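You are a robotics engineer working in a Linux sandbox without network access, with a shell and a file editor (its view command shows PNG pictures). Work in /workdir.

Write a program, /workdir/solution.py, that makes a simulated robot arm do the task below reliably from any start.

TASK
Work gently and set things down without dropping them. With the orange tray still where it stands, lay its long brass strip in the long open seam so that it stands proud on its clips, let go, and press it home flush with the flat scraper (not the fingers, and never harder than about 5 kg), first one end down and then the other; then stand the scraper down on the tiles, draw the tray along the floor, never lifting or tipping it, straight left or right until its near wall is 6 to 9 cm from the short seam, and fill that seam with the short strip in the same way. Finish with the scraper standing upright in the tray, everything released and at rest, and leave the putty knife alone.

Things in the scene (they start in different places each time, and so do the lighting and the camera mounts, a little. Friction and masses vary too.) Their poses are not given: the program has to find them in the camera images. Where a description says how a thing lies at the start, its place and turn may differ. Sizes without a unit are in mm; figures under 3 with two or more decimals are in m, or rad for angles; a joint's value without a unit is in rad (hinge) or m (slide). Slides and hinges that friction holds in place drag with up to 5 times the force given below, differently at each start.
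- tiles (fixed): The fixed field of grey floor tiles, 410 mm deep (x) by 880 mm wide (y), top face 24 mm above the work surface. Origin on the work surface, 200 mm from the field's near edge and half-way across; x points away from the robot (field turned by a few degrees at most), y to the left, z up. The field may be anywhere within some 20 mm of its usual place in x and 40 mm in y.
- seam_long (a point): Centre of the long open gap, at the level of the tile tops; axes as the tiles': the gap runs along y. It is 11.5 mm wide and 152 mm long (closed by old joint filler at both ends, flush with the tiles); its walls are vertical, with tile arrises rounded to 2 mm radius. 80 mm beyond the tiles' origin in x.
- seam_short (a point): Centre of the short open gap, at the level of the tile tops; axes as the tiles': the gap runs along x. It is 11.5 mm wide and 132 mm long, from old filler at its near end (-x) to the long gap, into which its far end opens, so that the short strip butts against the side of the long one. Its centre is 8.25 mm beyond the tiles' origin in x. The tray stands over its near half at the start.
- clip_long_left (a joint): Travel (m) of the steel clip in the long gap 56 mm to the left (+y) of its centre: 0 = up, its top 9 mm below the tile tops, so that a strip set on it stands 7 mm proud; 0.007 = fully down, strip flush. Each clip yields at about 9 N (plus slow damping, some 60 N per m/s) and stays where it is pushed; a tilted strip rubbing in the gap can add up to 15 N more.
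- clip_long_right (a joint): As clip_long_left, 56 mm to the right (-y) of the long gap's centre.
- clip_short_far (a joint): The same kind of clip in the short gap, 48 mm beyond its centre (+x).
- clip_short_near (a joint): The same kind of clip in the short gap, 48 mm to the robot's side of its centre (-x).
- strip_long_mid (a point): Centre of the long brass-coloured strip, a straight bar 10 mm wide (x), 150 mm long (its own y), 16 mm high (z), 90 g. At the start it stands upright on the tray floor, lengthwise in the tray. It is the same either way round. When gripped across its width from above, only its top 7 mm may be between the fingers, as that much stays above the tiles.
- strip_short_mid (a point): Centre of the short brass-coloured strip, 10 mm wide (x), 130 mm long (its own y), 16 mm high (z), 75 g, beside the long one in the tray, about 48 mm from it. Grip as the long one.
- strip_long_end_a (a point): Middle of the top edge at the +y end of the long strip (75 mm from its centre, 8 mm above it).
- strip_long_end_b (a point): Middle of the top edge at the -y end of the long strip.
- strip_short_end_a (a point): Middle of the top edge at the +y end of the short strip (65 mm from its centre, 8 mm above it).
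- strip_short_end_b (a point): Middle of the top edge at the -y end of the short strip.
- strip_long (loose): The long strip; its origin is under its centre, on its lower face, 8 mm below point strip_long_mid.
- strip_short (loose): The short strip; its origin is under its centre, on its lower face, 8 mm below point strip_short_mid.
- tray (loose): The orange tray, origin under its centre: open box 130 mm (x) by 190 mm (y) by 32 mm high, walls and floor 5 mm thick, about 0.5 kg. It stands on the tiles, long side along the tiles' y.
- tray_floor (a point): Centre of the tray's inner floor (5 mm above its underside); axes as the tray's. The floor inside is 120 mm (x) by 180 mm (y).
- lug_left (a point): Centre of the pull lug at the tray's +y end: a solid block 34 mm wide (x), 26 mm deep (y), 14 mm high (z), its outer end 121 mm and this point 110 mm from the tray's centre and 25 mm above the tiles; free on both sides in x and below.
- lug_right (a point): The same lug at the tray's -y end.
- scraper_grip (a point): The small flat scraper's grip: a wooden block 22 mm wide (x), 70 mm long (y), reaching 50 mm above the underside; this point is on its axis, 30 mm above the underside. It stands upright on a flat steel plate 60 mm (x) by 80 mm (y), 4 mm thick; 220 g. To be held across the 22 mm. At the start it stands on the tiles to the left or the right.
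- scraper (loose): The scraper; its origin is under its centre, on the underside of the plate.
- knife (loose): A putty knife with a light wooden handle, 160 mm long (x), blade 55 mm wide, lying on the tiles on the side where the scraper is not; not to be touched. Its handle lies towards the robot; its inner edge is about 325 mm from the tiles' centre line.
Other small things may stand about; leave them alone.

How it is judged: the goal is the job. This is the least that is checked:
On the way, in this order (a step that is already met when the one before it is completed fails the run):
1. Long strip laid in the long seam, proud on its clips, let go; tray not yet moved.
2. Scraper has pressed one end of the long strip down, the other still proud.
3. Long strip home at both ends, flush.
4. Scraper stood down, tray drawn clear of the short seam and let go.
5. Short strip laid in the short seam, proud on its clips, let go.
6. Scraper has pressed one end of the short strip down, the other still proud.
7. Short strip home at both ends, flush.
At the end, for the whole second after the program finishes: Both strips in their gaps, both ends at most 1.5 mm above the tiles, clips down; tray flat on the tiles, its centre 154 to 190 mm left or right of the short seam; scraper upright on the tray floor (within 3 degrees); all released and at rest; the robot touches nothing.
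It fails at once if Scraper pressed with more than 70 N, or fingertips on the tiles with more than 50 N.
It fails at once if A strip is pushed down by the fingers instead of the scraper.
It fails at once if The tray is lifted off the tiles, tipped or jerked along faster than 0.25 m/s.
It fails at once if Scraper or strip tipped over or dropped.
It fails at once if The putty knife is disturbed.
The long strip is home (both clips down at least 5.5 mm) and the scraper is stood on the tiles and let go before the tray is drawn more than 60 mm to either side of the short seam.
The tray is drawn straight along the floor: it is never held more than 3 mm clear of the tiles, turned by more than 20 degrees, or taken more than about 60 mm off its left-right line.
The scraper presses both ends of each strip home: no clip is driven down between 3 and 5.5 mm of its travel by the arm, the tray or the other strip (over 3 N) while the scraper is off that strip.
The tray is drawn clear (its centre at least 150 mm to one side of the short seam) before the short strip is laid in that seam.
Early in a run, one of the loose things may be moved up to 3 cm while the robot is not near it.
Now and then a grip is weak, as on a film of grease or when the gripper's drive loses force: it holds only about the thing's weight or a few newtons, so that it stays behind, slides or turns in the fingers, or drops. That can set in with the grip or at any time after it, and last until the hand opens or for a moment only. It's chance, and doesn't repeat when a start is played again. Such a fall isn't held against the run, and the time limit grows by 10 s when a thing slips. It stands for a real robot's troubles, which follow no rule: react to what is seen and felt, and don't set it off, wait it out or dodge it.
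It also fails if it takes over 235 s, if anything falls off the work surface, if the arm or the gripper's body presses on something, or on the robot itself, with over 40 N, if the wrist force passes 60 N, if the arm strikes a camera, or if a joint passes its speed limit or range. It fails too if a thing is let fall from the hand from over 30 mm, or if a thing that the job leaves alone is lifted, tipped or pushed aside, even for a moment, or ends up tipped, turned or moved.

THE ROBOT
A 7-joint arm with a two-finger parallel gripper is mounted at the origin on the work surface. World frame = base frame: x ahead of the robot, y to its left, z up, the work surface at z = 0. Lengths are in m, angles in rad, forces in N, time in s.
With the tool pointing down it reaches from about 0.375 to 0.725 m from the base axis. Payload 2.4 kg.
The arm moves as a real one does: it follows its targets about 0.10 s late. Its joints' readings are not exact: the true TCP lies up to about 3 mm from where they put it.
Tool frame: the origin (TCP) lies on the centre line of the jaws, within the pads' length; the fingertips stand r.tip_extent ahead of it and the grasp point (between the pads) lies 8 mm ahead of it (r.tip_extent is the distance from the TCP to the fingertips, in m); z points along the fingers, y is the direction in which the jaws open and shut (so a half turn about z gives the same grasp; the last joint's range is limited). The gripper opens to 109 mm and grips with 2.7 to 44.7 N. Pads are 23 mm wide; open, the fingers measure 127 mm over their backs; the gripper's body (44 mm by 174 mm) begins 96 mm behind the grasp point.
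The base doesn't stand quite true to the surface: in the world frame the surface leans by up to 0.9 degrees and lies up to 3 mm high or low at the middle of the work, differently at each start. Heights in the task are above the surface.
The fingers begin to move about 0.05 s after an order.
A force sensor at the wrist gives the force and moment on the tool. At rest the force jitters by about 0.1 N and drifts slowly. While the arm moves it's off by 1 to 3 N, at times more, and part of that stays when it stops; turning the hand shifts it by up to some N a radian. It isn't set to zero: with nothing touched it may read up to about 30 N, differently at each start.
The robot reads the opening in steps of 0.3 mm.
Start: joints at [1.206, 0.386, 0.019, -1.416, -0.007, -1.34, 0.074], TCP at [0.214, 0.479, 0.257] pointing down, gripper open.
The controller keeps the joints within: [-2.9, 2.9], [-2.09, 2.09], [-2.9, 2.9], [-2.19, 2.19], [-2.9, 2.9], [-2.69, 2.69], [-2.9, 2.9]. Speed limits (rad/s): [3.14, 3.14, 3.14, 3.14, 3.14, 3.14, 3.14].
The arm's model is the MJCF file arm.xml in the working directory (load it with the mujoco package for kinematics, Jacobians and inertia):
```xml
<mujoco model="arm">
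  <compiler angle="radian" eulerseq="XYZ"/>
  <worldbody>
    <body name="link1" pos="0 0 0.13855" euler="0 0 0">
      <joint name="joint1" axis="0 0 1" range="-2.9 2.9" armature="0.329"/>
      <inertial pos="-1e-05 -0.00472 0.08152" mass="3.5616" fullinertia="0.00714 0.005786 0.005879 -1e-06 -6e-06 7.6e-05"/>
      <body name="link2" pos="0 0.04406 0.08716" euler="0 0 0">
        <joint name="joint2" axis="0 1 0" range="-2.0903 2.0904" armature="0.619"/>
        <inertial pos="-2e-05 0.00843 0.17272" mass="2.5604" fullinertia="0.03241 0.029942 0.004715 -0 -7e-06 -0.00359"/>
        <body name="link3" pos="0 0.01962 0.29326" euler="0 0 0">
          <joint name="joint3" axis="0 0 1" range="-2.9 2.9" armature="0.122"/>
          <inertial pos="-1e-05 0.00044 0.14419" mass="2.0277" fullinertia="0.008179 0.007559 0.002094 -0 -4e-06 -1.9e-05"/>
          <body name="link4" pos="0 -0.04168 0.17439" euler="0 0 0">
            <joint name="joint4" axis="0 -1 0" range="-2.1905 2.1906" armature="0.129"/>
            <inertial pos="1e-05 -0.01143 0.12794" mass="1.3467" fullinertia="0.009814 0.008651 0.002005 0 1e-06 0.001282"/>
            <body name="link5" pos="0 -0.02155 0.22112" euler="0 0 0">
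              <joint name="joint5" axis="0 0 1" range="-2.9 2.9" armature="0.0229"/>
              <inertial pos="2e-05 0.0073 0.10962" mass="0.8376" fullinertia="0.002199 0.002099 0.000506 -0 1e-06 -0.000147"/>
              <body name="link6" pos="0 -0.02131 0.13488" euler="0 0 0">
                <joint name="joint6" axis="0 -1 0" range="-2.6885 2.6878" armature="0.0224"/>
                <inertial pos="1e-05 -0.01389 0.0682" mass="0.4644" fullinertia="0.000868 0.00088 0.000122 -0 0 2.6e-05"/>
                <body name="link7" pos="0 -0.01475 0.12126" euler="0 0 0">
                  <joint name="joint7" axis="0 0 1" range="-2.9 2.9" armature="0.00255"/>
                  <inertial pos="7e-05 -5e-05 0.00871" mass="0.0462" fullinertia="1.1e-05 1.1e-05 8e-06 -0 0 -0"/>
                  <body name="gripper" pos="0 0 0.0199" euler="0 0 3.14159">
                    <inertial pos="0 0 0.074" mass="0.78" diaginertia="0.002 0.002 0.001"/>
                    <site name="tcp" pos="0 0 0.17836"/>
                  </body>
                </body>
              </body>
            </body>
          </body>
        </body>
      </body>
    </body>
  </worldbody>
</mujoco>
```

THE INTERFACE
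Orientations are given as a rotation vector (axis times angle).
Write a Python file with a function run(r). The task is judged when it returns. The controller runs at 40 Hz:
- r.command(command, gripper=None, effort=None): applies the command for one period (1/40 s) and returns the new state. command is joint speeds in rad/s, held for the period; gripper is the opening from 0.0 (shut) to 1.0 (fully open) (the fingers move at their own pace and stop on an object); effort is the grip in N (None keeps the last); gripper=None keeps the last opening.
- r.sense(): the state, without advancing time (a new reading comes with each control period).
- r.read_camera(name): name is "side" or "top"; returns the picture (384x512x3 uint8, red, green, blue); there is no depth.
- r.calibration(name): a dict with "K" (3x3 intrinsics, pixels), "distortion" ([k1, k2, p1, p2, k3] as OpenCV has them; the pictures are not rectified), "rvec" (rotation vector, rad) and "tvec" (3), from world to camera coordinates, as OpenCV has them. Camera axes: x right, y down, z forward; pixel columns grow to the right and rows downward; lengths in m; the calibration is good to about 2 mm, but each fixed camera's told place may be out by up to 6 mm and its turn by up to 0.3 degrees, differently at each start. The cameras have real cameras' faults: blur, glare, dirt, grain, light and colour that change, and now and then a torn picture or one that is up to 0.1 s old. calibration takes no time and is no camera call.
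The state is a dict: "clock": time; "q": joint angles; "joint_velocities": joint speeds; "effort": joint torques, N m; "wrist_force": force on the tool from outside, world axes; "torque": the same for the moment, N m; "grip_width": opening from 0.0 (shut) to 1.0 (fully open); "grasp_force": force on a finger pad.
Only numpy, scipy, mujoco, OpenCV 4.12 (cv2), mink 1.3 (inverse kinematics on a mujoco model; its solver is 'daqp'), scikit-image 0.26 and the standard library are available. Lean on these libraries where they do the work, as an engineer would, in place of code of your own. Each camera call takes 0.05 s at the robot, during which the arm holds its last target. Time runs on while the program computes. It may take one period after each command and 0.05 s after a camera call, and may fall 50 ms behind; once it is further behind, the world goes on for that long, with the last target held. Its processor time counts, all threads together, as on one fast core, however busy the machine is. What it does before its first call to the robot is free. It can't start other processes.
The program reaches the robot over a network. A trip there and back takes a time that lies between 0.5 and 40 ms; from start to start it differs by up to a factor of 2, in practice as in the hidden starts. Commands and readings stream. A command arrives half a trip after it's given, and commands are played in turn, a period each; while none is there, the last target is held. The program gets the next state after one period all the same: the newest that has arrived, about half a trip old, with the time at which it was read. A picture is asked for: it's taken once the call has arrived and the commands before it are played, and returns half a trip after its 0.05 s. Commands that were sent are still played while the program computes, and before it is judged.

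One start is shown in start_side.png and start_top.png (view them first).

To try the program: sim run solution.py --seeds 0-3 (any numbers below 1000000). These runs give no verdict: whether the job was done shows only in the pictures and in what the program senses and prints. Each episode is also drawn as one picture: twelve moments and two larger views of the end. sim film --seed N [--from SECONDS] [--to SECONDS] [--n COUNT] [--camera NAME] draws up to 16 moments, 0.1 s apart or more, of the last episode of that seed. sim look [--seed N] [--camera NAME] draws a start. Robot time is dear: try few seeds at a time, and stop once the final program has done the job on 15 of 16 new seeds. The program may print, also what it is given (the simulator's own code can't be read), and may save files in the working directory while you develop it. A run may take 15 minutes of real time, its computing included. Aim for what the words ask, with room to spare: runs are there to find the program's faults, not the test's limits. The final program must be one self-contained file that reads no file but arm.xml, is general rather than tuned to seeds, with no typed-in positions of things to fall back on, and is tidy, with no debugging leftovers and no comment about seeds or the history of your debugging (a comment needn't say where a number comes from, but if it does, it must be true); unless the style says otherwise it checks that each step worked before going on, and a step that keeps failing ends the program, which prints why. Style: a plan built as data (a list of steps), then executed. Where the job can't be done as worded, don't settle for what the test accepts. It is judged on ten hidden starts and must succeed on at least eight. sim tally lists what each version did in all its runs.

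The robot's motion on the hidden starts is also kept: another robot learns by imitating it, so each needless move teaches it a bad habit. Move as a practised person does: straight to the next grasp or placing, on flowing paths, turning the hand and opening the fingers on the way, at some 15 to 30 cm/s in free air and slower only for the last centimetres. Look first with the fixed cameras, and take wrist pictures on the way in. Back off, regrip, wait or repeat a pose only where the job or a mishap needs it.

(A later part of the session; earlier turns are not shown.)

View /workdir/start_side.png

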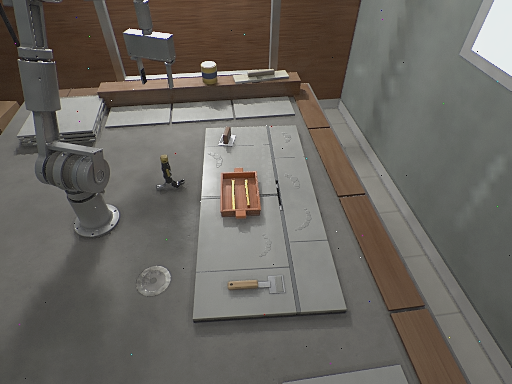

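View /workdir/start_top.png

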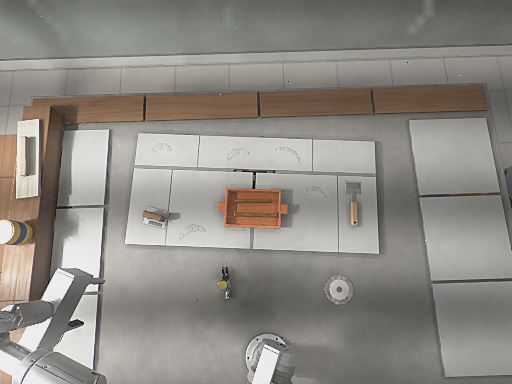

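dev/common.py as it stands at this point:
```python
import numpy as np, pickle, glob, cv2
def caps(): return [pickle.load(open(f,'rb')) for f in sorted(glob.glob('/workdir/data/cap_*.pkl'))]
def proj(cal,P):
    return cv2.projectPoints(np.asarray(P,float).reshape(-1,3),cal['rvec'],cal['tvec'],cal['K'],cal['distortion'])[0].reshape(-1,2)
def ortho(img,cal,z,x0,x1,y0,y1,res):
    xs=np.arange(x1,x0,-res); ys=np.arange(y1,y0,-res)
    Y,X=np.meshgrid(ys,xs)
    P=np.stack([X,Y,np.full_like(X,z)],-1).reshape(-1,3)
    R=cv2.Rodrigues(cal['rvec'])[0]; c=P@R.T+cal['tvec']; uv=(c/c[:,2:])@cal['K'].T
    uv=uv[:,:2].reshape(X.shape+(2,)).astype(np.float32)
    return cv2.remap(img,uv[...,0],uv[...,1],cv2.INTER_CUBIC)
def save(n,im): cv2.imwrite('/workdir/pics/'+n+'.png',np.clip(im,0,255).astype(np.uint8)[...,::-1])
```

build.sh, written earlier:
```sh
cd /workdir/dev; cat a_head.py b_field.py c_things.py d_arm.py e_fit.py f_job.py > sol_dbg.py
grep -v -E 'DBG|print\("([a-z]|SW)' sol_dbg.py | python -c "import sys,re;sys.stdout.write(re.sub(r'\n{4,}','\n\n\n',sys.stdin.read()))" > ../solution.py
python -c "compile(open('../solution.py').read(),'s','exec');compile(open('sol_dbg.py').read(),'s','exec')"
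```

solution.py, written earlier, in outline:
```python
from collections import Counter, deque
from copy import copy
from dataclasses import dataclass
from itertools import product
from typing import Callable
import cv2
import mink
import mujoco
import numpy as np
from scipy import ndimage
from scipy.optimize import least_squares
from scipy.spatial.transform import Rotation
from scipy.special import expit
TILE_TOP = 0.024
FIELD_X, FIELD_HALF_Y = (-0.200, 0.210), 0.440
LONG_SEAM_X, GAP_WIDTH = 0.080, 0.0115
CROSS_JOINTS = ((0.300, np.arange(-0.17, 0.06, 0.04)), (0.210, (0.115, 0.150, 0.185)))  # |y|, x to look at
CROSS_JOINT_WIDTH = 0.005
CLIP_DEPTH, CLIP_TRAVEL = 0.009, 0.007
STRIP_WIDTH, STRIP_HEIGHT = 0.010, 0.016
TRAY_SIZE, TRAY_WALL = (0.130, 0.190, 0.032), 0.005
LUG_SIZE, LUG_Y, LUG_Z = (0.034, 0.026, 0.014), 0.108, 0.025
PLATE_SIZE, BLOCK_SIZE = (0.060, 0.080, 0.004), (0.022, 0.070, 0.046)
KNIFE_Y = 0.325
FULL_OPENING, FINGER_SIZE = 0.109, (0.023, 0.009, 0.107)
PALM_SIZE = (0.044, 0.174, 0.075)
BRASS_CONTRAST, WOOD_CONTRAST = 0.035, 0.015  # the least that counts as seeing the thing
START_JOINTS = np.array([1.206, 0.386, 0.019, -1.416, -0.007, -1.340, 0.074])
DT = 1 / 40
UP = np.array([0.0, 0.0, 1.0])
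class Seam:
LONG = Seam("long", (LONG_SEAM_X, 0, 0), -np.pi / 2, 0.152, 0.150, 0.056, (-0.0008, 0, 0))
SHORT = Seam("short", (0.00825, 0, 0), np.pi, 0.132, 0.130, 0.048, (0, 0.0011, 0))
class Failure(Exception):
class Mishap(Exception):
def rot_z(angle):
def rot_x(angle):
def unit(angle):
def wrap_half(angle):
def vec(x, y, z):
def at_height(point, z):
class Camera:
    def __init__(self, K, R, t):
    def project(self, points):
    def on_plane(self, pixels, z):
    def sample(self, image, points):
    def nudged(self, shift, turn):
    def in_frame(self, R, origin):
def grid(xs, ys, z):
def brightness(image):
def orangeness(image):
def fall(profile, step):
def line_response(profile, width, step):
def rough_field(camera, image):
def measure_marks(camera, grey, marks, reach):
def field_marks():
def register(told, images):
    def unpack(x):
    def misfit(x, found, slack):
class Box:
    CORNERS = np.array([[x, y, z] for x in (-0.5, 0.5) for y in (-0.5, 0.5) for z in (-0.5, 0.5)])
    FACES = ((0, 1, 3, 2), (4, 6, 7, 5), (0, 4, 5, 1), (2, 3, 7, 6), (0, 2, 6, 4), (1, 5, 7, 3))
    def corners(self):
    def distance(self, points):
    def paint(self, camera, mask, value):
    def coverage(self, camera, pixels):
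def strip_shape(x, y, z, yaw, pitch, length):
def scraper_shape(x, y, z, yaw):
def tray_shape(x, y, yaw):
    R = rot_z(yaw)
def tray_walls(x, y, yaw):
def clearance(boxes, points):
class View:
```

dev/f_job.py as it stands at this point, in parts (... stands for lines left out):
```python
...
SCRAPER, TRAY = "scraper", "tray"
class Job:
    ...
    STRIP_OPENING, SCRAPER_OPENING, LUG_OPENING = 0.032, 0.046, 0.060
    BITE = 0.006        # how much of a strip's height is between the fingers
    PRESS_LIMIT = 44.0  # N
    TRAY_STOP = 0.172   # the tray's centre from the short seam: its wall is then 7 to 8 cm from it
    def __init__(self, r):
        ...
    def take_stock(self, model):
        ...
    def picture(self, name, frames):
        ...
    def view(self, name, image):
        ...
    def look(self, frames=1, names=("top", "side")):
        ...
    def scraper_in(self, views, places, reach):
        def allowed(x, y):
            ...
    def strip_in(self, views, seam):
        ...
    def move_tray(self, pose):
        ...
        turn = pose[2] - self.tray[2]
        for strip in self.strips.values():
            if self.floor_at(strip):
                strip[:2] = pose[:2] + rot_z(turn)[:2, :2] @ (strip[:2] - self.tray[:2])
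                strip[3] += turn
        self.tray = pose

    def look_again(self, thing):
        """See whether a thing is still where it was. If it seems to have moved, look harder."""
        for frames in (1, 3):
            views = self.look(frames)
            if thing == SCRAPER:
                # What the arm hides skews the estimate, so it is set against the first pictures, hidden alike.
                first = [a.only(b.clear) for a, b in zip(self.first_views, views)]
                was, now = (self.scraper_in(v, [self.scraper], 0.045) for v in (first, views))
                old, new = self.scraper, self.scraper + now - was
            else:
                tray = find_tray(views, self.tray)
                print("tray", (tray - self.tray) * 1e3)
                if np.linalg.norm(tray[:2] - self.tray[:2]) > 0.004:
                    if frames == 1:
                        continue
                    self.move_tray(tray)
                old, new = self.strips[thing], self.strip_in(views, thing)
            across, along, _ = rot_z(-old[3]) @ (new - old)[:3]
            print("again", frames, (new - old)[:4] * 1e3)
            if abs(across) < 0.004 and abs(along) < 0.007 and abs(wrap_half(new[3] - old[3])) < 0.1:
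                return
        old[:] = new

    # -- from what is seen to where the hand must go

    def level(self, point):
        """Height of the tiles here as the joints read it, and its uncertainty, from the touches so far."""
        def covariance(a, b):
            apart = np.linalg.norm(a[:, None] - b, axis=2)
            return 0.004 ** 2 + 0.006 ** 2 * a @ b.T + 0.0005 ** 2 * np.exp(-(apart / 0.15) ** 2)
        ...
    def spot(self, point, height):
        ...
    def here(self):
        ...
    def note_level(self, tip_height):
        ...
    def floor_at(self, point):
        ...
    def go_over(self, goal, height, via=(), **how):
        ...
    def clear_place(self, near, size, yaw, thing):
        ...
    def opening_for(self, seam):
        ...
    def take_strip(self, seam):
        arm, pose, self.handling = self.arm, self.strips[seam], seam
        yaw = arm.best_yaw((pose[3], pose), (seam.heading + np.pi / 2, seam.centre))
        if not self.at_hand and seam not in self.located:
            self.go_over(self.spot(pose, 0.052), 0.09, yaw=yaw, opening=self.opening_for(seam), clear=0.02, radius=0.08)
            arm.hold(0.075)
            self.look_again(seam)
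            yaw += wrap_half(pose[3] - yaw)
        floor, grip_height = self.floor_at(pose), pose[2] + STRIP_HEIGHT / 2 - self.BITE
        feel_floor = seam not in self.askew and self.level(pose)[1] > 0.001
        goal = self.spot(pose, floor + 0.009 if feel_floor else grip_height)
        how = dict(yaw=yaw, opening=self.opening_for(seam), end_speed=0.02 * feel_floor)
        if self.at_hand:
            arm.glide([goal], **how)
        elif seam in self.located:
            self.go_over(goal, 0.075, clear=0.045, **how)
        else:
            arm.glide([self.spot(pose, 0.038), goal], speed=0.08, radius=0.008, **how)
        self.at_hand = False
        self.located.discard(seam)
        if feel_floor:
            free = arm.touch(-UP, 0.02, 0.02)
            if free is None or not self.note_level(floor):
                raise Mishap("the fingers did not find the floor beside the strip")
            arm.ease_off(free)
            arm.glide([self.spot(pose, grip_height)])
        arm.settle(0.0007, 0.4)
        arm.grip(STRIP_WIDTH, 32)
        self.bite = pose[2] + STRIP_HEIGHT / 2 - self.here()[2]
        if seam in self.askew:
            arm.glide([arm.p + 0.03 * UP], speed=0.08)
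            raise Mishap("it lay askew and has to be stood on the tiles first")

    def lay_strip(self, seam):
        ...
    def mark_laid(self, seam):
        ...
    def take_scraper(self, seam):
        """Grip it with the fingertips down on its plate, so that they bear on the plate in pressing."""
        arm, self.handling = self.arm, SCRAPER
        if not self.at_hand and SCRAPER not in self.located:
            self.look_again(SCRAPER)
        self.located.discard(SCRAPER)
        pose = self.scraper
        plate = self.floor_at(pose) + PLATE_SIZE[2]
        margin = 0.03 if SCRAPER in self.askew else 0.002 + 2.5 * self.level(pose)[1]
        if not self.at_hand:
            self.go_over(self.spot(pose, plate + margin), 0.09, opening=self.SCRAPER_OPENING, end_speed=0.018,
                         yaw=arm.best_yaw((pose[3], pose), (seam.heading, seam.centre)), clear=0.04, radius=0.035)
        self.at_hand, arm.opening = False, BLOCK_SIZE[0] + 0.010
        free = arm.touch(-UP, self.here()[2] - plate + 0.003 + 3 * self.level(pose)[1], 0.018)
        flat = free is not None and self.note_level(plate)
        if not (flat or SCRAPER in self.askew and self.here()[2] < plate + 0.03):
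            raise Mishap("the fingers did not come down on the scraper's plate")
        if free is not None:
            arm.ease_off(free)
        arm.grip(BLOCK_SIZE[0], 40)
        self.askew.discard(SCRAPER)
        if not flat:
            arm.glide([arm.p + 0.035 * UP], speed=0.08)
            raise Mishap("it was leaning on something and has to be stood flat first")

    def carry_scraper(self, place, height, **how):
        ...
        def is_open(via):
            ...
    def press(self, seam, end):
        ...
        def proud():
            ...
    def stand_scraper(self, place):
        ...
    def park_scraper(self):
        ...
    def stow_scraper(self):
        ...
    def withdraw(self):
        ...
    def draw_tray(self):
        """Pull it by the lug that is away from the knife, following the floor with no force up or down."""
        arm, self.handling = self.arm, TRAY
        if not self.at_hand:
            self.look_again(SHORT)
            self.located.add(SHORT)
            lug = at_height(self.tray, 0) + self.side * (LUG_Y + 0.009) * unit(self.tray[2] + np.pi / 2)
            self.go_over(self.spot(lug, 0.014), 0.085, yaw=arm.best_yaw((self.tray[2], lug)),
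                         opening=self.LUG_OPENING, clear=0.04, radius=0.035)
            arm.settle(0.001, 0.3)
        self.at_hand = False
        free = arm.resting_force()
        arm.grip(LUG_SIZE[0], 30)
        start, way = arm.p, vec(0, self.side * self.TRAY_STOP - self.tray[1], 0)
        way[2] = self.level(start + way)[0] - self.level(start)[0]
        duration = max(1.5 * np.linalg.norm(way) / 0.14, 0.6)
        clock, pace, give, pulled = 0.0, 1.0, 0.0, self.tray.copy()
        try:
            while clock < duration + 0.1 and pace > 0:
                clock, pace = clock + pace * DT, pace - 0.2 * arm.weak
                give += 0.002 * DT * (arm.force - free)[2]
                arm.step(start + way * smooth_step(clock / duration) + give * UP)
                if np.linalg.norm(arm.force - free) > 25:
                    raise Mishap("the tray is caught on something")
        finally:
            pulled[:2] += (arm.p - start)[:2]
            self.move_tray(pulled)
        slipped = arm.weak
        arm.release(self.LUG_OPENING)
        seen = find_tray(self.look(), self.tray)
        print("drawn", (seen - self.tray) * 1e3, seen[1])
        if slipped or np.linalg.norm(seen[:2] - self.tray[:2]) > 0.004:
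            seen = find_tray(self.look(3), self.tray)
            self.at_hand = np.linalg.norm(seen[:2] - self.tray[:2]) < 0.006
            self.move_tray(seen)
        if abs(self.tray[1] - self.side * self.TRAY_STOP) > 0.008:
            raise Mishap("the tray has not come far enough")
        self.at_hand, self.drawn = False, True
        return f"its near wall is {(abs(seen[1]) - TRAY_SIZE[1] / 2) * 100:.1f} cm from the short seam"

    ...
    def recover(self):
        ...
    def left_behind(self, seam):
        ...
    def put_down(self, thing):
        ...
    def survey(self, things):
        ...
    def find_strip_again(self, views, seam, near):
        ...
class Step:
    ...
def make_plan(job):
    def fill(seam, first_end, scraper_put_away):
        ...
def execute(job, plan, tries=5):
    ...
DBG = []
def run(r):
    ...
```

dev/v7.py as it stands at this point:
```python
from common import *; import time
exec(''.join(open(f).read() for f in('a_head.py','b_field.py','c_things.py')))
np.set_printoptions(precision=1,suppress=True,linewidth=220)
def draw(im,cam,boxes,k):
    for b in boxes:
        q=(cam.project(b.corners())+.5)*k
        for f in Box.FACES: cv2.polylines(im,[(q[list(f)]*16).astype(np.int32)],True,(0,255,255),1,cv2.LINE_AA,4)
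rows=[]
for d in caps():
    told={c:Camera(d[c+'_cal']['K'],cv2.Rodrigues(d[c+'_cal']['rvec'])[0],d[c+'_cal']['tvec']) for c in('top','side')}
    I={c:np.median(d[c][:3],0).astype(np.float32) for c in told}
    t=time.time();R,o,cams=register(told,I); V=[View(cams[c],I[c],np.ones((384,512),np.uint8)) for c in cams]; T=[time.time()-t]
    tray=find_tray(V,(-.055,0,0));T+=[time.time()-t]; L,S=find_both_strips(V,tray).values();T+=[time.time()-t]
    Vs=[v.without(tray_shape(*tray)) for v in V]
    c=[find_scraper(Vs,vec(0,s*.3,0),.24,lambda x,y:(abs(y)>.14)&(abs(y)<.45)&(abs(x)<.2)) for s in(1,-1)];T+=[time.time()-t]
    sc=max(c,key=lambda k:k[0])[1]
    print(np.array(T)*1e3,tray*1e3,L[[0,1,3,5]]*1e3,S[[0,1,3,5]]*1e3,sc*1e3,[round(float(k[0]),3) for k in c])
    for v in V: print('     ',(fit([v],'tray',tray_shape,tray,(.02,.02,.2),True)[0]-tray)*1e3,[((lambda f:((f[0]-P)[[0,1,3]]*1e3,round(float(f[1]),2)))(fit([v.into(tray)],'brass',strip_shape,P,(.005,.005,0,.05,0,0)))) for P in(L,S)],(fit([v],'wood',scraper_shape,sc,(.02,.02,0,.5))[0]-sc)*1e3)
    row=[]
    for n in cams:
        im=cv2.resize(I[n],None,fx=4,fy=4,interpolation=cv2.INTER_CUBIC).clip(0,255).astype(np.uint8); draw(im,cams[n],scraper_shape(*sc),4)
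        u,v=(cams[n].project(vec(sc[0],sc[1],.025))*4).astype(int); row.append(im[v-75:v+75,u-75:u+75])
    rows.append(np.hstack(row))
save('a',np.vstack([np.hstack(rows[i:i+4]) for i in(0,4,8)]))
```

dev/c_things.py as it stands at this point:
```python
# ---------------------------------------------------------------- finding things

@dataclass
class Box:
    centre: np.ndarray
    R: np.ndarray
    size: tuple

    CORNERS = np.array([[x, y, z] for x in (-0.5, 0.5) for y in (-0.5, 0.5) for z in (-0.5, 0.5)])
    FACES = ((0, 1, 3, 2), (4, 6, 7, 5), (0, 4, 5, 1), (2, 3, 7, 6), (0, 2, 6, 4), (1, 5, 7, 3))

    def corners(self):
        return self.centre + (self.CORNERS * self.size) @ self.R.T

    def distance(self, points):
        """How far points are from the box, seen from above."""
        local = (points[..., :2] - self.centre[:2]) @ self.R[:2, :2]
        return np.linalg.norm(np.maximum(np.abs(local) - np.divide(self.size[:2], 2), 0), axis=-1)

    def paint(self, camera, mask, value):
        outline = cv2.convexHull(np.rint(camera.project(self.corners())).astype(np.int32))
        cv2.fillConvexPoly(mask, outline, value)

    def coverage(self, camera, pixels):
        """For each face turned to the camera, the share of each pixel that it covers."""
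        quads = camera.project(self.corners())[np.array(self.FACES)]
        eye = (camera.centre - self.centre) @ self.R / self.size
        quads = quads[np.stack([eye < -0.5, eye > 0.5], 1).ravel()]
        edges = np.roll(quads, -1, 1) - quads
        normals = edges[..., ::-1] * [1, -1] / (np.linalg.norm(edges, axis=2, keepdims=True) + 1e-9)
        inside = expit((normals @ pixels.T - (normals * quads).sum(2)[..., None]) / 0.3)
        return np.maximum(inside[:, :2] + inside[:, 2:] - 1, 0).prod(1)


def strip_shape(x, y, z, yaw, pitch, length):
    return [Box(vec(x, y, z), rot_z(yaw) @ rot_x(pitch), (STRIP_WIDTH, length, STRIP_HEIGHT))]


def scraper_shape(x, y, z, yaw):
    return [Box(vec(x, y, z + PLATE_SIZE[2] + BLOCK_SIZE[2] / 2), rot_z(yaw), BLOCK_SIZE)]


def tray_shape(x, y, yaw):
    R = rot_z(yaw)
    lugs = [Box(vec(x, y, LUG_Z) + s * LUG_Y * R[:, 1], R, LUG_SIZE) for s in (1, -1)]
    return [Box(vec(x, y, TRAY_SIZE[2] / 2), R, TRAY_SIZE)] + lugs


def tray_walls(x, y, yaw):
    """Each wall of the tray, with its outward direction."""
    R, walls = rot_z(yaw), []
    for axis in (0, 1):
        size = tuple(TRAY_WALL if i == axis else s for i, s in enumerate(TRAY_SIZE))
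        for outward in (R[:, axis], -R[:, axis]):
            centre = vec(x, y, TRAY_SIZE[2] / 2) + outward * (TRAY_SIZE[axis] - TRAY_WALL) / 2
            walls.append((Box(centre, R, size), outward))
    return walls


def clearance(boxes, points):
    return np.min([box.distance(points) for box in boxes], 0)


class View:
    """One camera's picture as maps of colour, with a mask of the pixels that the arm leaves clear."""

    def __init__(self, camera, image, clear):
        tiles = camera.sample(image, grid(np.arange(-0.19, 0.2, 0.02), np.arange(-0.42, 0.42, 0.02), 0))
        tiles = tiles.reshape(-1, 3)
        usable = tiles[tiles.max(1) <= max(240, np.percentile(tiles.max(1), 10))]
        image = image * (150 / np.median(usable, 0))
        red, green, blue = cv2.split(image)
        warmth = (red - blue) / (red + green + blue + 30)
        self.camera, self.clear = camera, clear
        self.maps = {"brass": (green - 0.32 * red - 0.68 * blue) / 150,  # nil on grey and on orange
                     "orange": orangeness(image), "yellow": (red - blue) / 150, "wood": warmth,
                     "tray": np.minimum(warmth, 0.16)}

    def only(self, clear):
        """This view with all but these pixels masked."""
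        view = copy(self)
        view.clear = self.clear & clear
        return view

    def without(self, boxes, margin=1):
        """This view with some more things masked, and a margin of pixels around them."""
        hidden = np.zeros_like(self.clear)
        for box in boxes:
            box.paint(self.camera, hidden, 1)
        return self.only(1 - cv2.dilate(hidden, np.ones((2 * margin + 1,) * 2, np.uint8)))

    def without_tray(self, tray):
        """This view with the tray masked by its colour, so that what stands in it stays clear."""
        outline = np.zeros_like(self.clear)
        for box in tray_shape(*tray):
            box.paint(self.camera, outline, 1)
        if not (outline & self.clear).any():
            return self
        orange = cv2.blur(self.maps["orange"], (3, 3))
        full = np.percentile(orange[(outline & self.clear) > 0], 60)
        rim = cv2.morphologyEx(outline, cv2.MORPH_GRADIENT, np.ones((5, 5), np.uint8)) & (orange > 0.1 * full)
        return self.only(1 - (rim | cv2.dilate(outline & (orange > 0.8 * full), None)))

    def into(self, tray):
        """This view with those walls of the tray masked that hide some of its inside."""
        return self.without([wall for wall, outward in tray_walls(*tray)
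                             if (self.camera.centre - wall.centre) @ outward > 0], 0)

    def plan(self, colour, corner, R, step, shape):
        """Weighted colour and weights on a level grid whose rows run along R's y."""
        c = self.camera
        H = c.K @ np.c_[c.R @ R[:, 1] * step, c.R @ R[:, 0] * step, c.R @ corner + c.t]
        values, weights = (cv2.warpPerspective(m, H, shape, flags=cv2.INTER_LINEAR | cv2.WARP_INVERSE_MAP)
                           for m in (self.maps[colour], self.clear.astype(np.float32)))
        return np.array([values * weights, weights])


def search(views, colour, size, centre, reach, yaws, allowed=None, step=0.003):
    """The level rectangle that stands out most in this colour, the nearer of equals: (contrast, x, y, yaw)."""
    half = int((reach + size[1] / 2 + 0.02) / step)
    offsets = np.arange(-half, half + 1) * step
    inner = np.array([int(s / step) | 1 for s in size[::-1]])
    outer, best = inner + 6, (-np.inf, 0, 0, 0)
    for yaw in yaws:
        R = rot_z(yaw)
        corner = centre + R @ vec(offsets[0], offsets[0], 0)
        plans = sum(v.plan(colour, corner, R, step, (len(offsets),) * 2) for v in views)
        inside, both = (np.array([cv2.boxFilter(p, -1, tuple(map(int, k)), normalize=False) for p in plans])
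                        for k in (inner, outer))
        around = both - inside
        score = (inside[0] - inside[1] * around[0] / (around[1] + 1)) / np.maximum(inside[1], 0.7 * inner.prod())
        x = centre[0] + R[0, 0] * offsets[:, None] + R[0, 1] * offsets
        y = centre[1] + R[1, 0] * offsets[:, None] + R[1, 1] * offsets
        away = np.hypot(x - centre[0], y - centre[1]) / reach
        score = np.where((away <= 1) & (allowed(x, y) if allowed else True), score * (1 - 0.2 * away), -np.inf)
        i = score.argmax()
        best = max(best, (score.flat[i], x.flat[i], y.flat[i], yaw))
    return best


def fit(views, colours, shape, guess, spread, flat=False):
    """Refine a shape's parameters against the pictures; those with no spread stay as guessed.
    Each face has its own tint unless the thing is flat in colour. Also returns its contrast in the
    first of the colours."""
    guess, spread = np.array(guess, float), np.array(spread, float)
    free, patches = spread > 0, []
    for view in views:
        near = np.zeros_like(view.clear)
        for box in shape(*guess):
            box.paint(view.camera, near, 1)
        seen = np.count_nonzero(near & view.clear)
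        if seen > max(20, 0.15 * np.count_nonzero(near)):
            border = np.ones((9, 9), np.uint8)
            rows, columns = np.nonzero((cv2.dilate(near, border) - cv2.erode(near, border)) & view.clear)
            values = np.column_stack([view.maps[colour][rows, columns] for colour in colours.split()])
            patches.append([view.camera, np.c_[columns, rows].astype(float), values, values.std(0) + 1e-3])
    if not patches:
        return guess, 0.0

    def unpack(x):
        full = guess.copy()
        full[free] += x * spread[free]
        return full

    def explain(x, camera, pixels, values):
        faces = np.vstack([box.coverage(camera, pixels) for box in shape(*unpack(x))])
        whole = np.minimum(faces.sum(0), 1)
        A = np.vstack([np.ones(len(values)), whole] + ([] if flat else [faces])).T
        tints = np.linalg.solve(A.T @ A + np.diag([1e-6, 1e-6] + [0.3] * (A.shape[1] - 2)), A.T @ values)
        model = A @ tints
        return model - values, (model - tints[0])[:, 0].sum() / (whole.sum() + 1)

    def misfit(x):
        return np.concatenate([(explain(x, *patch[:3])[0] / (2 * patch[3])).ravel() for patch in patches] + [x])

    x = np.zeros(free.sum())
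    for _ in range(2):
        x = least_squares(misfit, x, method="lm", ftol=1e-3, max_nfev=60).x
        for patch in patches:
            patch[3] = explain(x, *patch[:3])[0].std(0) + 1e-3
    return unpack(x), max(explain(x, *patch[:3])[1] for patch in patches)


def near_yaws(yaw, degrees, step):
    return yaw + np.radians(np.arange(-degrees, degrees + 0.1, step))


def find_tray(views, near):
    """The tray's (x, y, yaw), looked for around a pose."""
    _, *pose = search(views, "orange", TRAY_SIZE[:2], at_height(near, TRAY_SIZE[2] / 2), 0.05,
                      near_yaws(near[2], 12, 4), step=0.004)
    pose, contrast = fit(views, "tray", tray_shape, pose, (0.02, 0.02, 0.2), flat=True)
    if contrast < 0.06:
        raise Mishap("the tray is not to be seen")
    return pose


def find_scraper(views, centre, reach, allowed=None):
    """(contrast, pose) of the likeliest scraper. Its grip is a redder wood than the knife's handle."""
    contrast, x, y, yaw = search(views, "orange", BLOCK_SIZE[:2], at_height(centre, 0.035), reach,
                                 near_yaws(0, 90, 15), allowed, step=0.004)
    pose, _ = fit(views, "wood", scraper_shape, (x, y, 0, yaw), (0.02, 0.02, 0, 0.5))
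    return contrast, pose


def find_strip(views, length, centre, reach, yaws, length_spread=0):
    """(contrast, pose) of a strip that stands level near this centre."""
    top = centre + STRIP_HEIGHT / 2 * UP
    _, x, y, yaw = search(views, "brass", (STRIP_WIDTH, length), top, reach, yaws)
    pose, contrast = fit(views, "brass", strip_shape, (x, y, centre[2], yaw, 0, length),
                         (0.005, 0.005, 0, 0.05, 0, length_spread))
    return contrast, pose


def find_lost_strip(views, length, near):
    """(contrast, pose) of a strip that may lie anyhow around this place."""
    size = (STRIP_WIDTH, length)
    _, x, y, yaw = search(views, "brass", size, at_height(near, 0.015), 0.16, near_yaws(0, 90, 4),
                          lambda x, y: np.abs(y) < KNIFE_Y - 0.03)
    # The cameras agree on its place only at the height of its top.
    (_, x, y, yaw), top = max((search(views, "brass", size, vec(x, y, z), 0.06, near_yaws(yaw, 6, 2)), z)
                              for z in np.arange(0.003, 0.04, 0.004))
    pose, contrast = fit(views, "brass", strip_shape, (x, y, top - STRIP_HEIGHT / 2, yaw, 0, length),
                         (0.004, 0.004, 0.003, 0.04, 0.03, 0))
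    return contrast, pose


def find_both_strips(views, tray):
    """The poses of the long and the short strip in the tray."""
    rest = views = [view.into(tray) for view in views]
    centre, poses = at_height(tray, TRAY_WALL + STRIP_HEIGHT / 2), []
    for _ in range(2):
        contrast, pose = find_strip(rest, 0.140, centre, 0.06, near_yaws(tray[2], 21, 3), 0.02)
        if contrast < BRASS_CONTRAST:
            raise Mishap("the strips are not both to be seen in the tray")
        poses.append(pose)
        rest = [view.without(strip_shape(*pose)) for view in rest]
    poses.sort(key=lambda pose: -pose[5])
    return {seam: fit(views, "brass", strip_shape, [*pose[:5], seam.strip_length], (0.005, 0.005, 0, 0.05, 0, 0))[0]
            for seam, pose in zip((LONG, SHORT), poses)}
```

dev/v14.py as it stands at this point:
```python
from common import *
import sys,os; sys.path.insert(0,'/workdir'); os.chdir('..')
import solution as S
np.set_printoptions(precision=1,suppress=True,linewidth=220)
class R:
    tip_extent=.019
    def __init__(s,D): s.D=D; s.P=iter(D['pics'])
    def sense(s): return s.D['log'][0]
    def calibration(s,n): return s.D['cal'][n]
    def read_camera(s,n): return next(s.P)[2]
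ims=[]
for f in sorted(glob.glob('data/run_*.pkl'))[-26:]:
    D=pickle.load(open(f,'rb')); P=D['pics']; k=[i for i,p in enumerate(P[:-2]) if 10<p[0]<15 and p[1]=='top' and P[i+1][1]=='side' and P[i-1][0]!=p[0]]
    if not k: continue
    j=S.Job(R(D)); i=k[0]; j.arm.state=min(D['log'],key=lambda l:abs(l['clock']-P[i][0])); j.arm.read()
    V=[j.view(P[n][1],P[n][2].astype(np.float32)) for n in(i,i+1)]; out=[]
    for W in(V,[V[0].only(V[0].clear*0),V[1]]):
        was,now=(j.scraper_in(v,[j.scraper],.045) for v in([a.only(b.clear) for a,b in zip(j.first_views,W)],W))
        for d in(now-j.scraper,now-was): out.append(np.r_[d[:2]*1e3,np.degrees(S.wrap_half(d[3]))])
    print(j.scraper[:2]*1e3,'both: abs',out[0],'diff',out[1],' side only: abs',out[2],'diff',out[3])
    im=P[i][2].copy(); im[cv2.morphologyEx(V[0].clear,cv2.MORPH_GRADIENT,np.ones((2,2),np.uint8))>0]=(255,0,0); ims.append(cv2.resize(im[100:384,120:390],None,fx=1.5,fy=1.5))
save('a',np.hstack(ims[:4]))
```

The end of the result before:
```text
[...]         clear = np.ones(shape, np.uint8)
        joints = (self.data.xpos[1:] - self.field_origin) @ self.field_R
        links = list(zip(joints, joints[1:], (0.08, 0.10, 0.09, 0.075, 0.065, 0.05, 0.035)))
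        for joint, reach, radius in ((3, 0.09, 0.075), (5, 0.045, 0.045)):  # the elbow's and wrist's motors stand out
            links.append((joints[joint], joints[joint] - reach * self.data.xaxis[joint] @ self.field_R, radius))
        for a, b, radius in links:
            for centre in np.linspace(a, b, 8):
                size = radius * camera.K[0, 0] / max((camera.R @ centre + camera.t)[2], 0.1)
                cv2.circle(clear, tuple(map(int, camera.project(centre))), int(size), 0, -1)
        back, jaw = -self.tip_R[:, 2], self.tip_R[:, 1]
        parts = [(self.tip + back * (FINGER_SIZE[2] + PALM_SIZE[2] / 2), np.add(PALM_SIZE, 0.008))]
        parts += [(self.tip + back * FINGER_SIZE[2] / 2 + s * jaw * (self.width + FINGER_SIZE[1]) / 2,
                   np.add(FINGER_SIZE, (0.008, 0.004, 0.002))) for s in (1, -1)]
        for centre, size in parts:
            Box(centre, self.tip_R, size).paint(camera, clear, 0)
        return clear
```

```bash
cd /workdir/dev; echo '{"PROBE":false}' > opt.json
python - <<'E'
s=open('f_job.py').read()
a=s.index('    def look_again(self, thing):'); b=s.index('    # -- from what is seen to where')
s=s[:a]+'''    def check_strip(self, seam):
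        """See whether the tray and a strip are still where they were. If they seem to have moved, look harder."""
        for frames in (1, 3):
            views = self.look(frames)
            tray = find_tray(views, self.tray)
            print("tray", (tray - self.tray) * 1e3)
            if np.linalg.norm(tray[:2] - self.tray[:2]) > 0.004:
                if frames == 1:
                    continue
                self.move_tray(tray)
            pose = self.strip_in(views, seam)
            print("again", frames, (pose - self.strips[seam])[:4] * 1e3)
            if alike(pose, self.strips[seam]):
                return
        self.strips[seam][:] = pose

    def scraper_unmoved(self, views):
        """What the arm hides skews a fit, so it is set against a fit to the first pictures, hidden alike."""
        views = [view.without(tray_shape(*self.tray), 2) for view in views]
        first = [a.only(b.clear) for a, b in zip(self.first_views, views)]
        (was, contrast_was), (now, contrast) = (fit_scraper(v, self.scraper) for v in (first, views))
        print("unmoved", (now - was) * 1e3, contrast, contrast_was)
        return alike(now, was) and contrast > 0.7 * contrast_was

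    def check_scraper(self):
        """See whether the scraper is still where it was. To find it anew takes a clear view from the top."""
        for frames in (1, 3):
            views = top, _ = self.look(frames)
            if self.scraper_unmoved(views):
                return
        around = self.scraper[:3] + grid(*[np.linspace(-0.06, 0.06, 7)] * 2, 0.03)
        if top.camera.sample(top.clear, around).mean() > 0.9:
            self.scraper = self.scraper_in(views, [self.scraper], 0.045)
        else:
            self.lost_at = self.scraper[:3]
            self.survey({SCRAPER})

'''+s[b:]
s=s.replace('self.look_again(seam)','self.check_strip(seam)').replace('self.look_again(SCRAPER)','self.check_scraper()').replace('self.look_again(SHORT)','self.check_strip(SHORT)')
open('f_job.py','w').write(s)
s=open('c_things.py').read()
s=s.replace('''def find_scraper(views''','''def alike(pose, other):
    """Whether two poses of a strip or of the scraper are the same, as far as gripping it goes."""
    across, along, _ = rot_z(-other[3]) @ (pose - other)[:3]
    return abs(across) < 0.004 and abs(along) < 0.007 and abs(wrap_half(pose[3] - other[3])) < 0.1


def fit_scraper(views, guess):
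    return fit(views, "wood", scraper_shape, guess, (0.02, 0.02, 0, 0.5))


def find_scraper(views''')
s=s.replace('''    pose, _ = fit(views, "wood", scraper_shape, (x, y, 0, yaw), (0.02, 0.02, 0, 0.5))
    return contrast, pose''','''    return contrast, fit_scraper(views, (x, y, 0, yaw))[0]''')
open('c_things.py','w').write(s)
E
sh build.sh; grep -n look_again *.py | grep -v sol_dbg; cat log.py
cat > v14.py <<'E'
from common import *
import sys,os,copy; sys.path.insert(0,'/workdir'); os.chdir('..')
import solution as S
np.set_printoptions(precision=1,suppress=True,linewidth=220)
class R:
    tip_extent=.019
    def __init__(s,D): s.D=D; s.P=iter(D['pics'])
    def sense(s): return s.D['log'][0]
    def calibration(s,n): return s.D['cal'][n]
    def read_camera(s,n): return next(s.P)[2]
ims=[]
for f in sorted(glob.glob('data/run_*.pkl'))[-40:]:
    D=pickle.load(open(f,'rb')); P=D['pics']; k=[i for i,p in enumerate(P[:-2]) if 10<p[0]<15 and p[1]=='top' and P[i+1][1]=='side' and P[i-1][0]!=p[0]]
    if not k: continue
    j=S.Job(R(D)); i=k[0]; j.arm.state=min(D['log'],key=lambda l:abs(l['clock']-P[i][0])); j.arm.read()
    V=[j.view(P[n][1],P[n][2].astype(np.float32)) for n in(i,i+1)]
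    top=V[0]; around=j.scraper[:3]+S.grid(*[np.linspace(-0.06, 0.06, 7)]*2,.03); cl=top.camera.sample(top.clear,around).mean()
    F,p0=j.first_views,j.scraper.copy(); res=[]
    for W in(V,[V[0].only(V[0].clear*0),V[1]]):
        r=''
        for m in(0,.01,.02,.03):
            for a in (np.arange(8)*np.pi/4 if m else [0]):
                d=m*S.unit(a); j.scraper=p0.copy(); j.scraper[:3]+=d; j.first_views=[]
                for v in F:
                    c=p0[:3]+.03*S.UP; sh=v.camera.project(c+d)-v.camera.project(c); w=copy.copy(v)
                    w.maps={k:cv2.warpAffine(x.astype(np.float32),np.c_[np.eye(2),sh],x.shape[::-1]) for k,x in v.maps.items()}; j.first_views.append(w)
                r+='U' if j.scraper_unmoved(W) else '.'
            r+=' '
        res.append(r)
    print(p0[:2]*1e3,'%.2f'%cl,res)
    im=P[i][2].copy(); im[cv2.morphologyEx(V[0].clear,cv2.MORPH_GRADIENT,np.ones((2,2),np.uint8))>0]=(255,0,0); ims.append(cv2.resize(im[60:384,100:420],None,fx=1.4,fy=1.4))
save('a',np.hstack(ims[:4]))
E
python v14.py
```

```text
import numpy as np, pickle, time, traceback, os, json
np.set_printoptions(precision=2,suppress=True,linewidth=200)
import sys,types
S=types.ModuleType('sol'); sys.modules['sol']=S
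exec(compile(open('/workdir/dev/sol_dbg.py').read(),'solution.py','exec'),S.__dict__)
OPT=json.load(open('/workdir/dev/opt.json'))
S.__dict__.update(OPT)
class Proxy:
    def __init__(s,r): s.r=r; s.tip_extent=r.tip_extent; s.log=[]; s.pics=[]; s.arm=None; s.t=0; s.inj=OPT.get('INJ',[])
    def sense(s): return s.r.sense()
    def calibration(s,n): return s.r.calibration(n)
    def read_camera(s,n):
        im=s.r.read_camera(n); s.pics.append((s.t,n,im)); return im
    def command(s,c,g=None,e=None):
        f=sys._getframe(1); arm=f.f_locals.get('self'); names=[]
        while f: names.append(f.f_code.co_name); f=f.f_back
        for inj in s.inj:
            if inj[0] in names and arm.held_width and len(inj)==3:
                inj[1]-=.025
                if inj[1]<=0: inj.append(s.t); print('INJECT',inj)
            if len(inj)==4:
                if inj[2]=='weak':
                    if g>0: inj.append(0)
                    else: e=2.7
                elif s.t-inj[3]<inj[2]: g=(arm.held_width or .01)/.109+.02
        st=s.r.command(c,g,e); a=sys._getframe(1).f_locals.get('self'); s.t=st['clock']
        s.log.append(dict(st,p=a.p.copy(),tip=a.tip.copy(),yaw=a.yaw,F=st['wrist_force']@a.field_R,cmd=c,weak=a.weak,g=g)); return st
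_rel=S.Arm.release
def release(arm,opening):
    if OPT['PROBE'] and sys._getframe(1).f_code.co_name=='lay_strip' and not arm.weak and arm.held_width and arm.held_width<.012:
        ac=S.unit(arm.yaw); w=[]; arm.step(arm.p+.001*S.UP); arm.hold(.3); f0=arm.resting_force(); p0=arm.p.copy()
        for sg in(1,-1):
            for i in range(80):
                arm.step(arm.p+sg*ac*.004/40)
                if -sg*(arm.force-f0)@ac>2.5: break
            w.append(arm.tip.copy())
        arm.step(arm.p+ac*((np.mean(w,0)-arm.p)@ac)); arm.hold(.3)
        d=S.DBG[-1]; mid=np.mean(w,0); k=0 if d[0]=='long' else 1; c=[.08,0][k]
        true=(d[2]-mid)[k]+c-(d[2][k]-d[5][k]-d[1][k])
        d.append(true); S.print('TRUTH',d[0],'play %.2f'%(abs(w[0]-w[1])[k]*1e3),'vision error %.2f'%((d[4][k]-true)*1e3),'prior error %.2f'%((d[1][k]-true)*1e3))
    _rel(arm,opening)
S.Arm.release=release
_ts=S.Job.take_stock
def ts(job,m):
    _ts(job,m); F=OPT.get('FAKE')
    if F:
        job.strips[S.LONG][:2]+=F[0]; job.scraper[:2]+=F[1]; job.scraper[3]+=.2; job.move_tray(job.tray+F[2])
S.Job.take_stock=ts
def run(r):
    p=Proxy(r); S.print=lambda *a:print(*a)
    try: S.run(p)
    except Exception: print(traceback.format_exc()[-700:])
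    g=[(round(l['clock'],1),[round(k['grasp_force']) for k in p.log[i+1:i+26:3]]) for i,(a,l) in enumerate(zip(p.log,p.log[1:])) if l['weak'] and not a['weak']];print('weak',g)
    for n in('top','side'): p.read_camera(n)
    name='/workdir/data/run_%d.pkl'%int(time.time()*1000%1e9); print(name)
    held=[(d[0],d[1],d[2],[(v.camera.K,v.camera.R,v.camera.t,v.clear) for v in d[3]],*d[4:]) for d in getattr(S,'DBG',[]) if 1]
    pickle.dump(dict(log=p.log,pics=p.pics,held=held,cal={n:r.calibration(n) for n in('top','side')}),open(name,'wb'))
[  57.2 -245.2] 1.00 ['U ........ ........ ........ ', 'U .....U.. ........ ........ ']
[  57.2 -245.2] 1.00 ['U ........ ........ ........ ', 'U .....U.. ........ ........ ']
[ 36.9 347.2] 1.00 ['U ........ ........ ........ ', 'U ........ ........ ........ ']
[   3.1 -264.7] 1.00 ['U ........ ........ ........ ', 'U ........ ........ ........ ']
[ 57.8 336.2] 1.00 ['U ........ ........ ........ ', 'U ........ ........ ........ ']
[ 69.3 259.1] 1.00 ['U ..U..... ........ ......U. ', 'U ........ ........ ......U. ']
[ -81.  -263.3] 1.00 ['U ........ ........ ........ ', 'U .....UU. ........ ........ ']
[ -37.7 -283. ] 1.00 ['U ........ ........ ........ ', 'U ........ ........ ........ ']
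[ -86.2 -265.9] 1.00 ['U ........ ........ ........ ', 'U ........ ........ ........ ']
[ -86.2 -265.9] 1.00 ['U ........ ........ ........ ', 'U ........ ........ ........ ']
[-130.3  277.4] 0.14 ['U ..U..... ........ ........ ', 'U ..U..... ........ ........ ']
[ -69.9 -272.1] 1.00 ['U ........ ........ ........ ', 'U ........ ..U..... ........ ']
[-93.6 250.1] 0.41 ['U ........ ........ ........ ', 'U ........ ........ ........ ']
[-102.8  238. ] 0.29 ['U ........ ........ ........ ', 'U ........ ........ ........ ']
[107.4 269.8] 1.00 ['U ........ ........ ........ ', '. ........ ........ ........ ']
[ -47.5 -356. ] 1.00 ['U ........ ........ ........ ', 'U ........ ........ ........ ']
[-70.5 247.4] 0.73 ['U ........ ........ ........ ', 'U ........ ........ ........ ']
[ 100.6 -337.1] 1.00 ['U ........ ........ ........ ', 'U .U...... ........ ........ ']
[  80.9 -375.3] 1.00 ['U ........ ........ ........ ', 'U ........ ........ ........ ']
[-14.7 359.2] 1.00 ['U ........ ........ ........ ', 'U ........ ........ ........ ']
[   3.6 -360.4] 1.00 ['U ........ ........ ........ ', 'U ........ ........ ........ ']
[  92.3 -319.1] 1.00 ['U ........ ........ ........ ', 'U ........ ........ ........ ']
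[-55.7 268. ] 0.53 ['U ........ ........ ........ ', 'U ........ ........ ........ ']
```

View /workdir/pics/a.png

```bash
cd /workdir/dev; sed -i 's/contrast > 0.7 \* contrast_was/contrast > 0.8 * contrast_was/' f_job.py; sh build.sh; python v14.py
```

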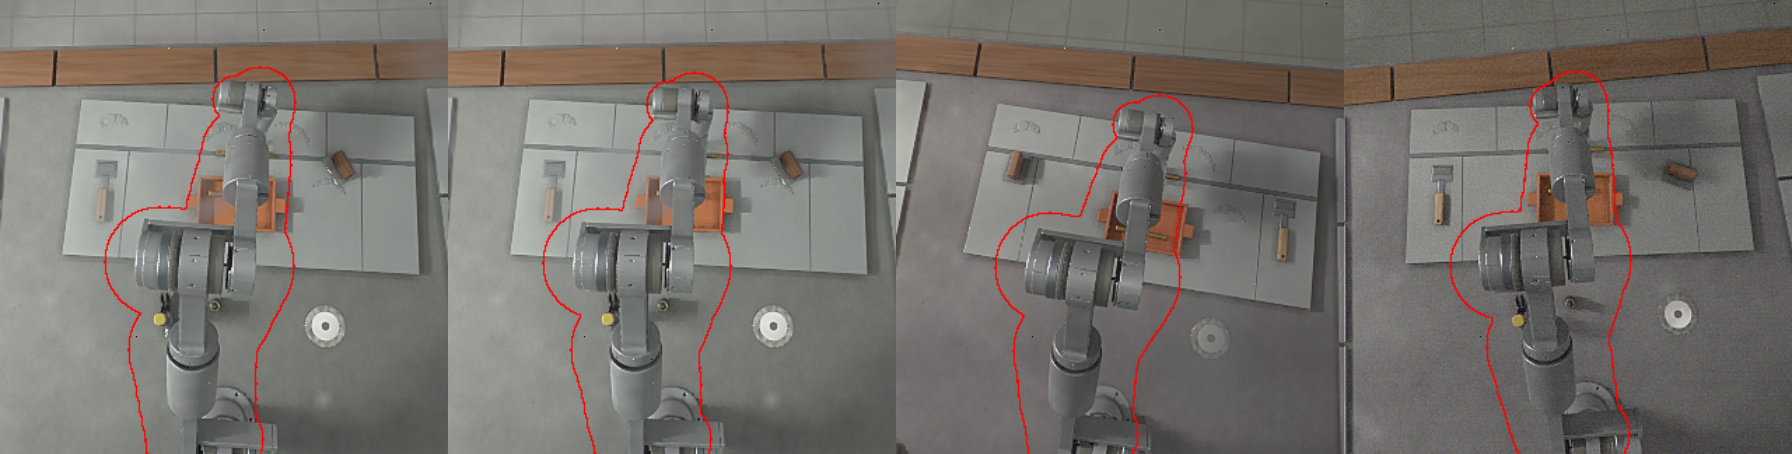

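```text
[  57.2 -245.2] 1.00 ['U ........ ........ ........ ', 'U .....U.. ........ ........ ']
[  57.2 -245.2] 1.00 ['U ........ ........ ........ ', 'U .....U.. ........ ........ ']
[ 36.9 347.2] 1.00 ['U ........ ........ ........ ', 'U ........ ........ ........ ']
[   3.1 -264.7] 1.00 ['U ........ ........ ........ ', 'U ........ ........ ........ ']
[ 57.8 336.2] 1.00 ['U ........ ........ ........ ', 'U ........ ........ ........ ']
[ 69.3 259.1] 1.00 ['U ........ ........ ......U. ', '. ........ ........ ......U. ']
[ -81.  -263.3] 1.00 ['U ........ ........ ........ ', 'U .....UU. ........ ........ ']
[ -37.7 -283. ] 1.00 ['U ........ ........ ........ ', 'U ........ ........ ........ ']
[ -86.2 -265.9] 1.00 ['U ........ ........ ........ ', 'U ........ ........ ........ ']
[ -86.2 -265.9] 1.00 ['U ........ ........ ........ ', 'U ........ ........ ........ ']
[-130.3  277.4] 0.14 ['U ..U..... ........ ........ ', 'U ..U..... ........ ........ ']
[ -69.9 -272.1] 1.00 ['U ........ ........ ........ ', 'U ........ ........ ........ ']
[-93.6 250.1] 0.41 ['U ........ ........ ........ ', 'U ........ ........ ........ ']
[-102.8  238. ] 0.29 ['U ........ ........ ........ ', 'U ........ ........ ........ ']
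[107.4 269.8] 1.00 ['U ........ ........ ........ ', '. ........ ........ ........ ']
[ -47.5 -356. ] 1.00 ['U ........ ........ ........ ', 'U ........ ........ ........ ']
[-70.5 247.4] 0.73 ['U ........ ........ ........ ', 'U ........ ........ ........ ']
[ 100.6 -337.1] 1.00 ['U ........ ........ ........ ', 'U .U...... ........ ........ ']
[  80.9 -375.3] 1.00 ['U ........ ........ ........ ', 'U ........ ........ ........ ']
[-14.7 359.2] 1.00 ['U ........ ........ ........ ', 'U ........ ........ ........ ']
[   3.6 -360.4] 1.00 ['U ........ ........ ........ ', 'U ........ ........ ........ ']
[  92.3 -319.1] 1.00 ['U ........ ........ ........ ', 'U ........ ........ ........ ']
[-55.7 268. ] 0.53 ['U ........ ........ ........ ', 'U ........ ........ ........ ']
```

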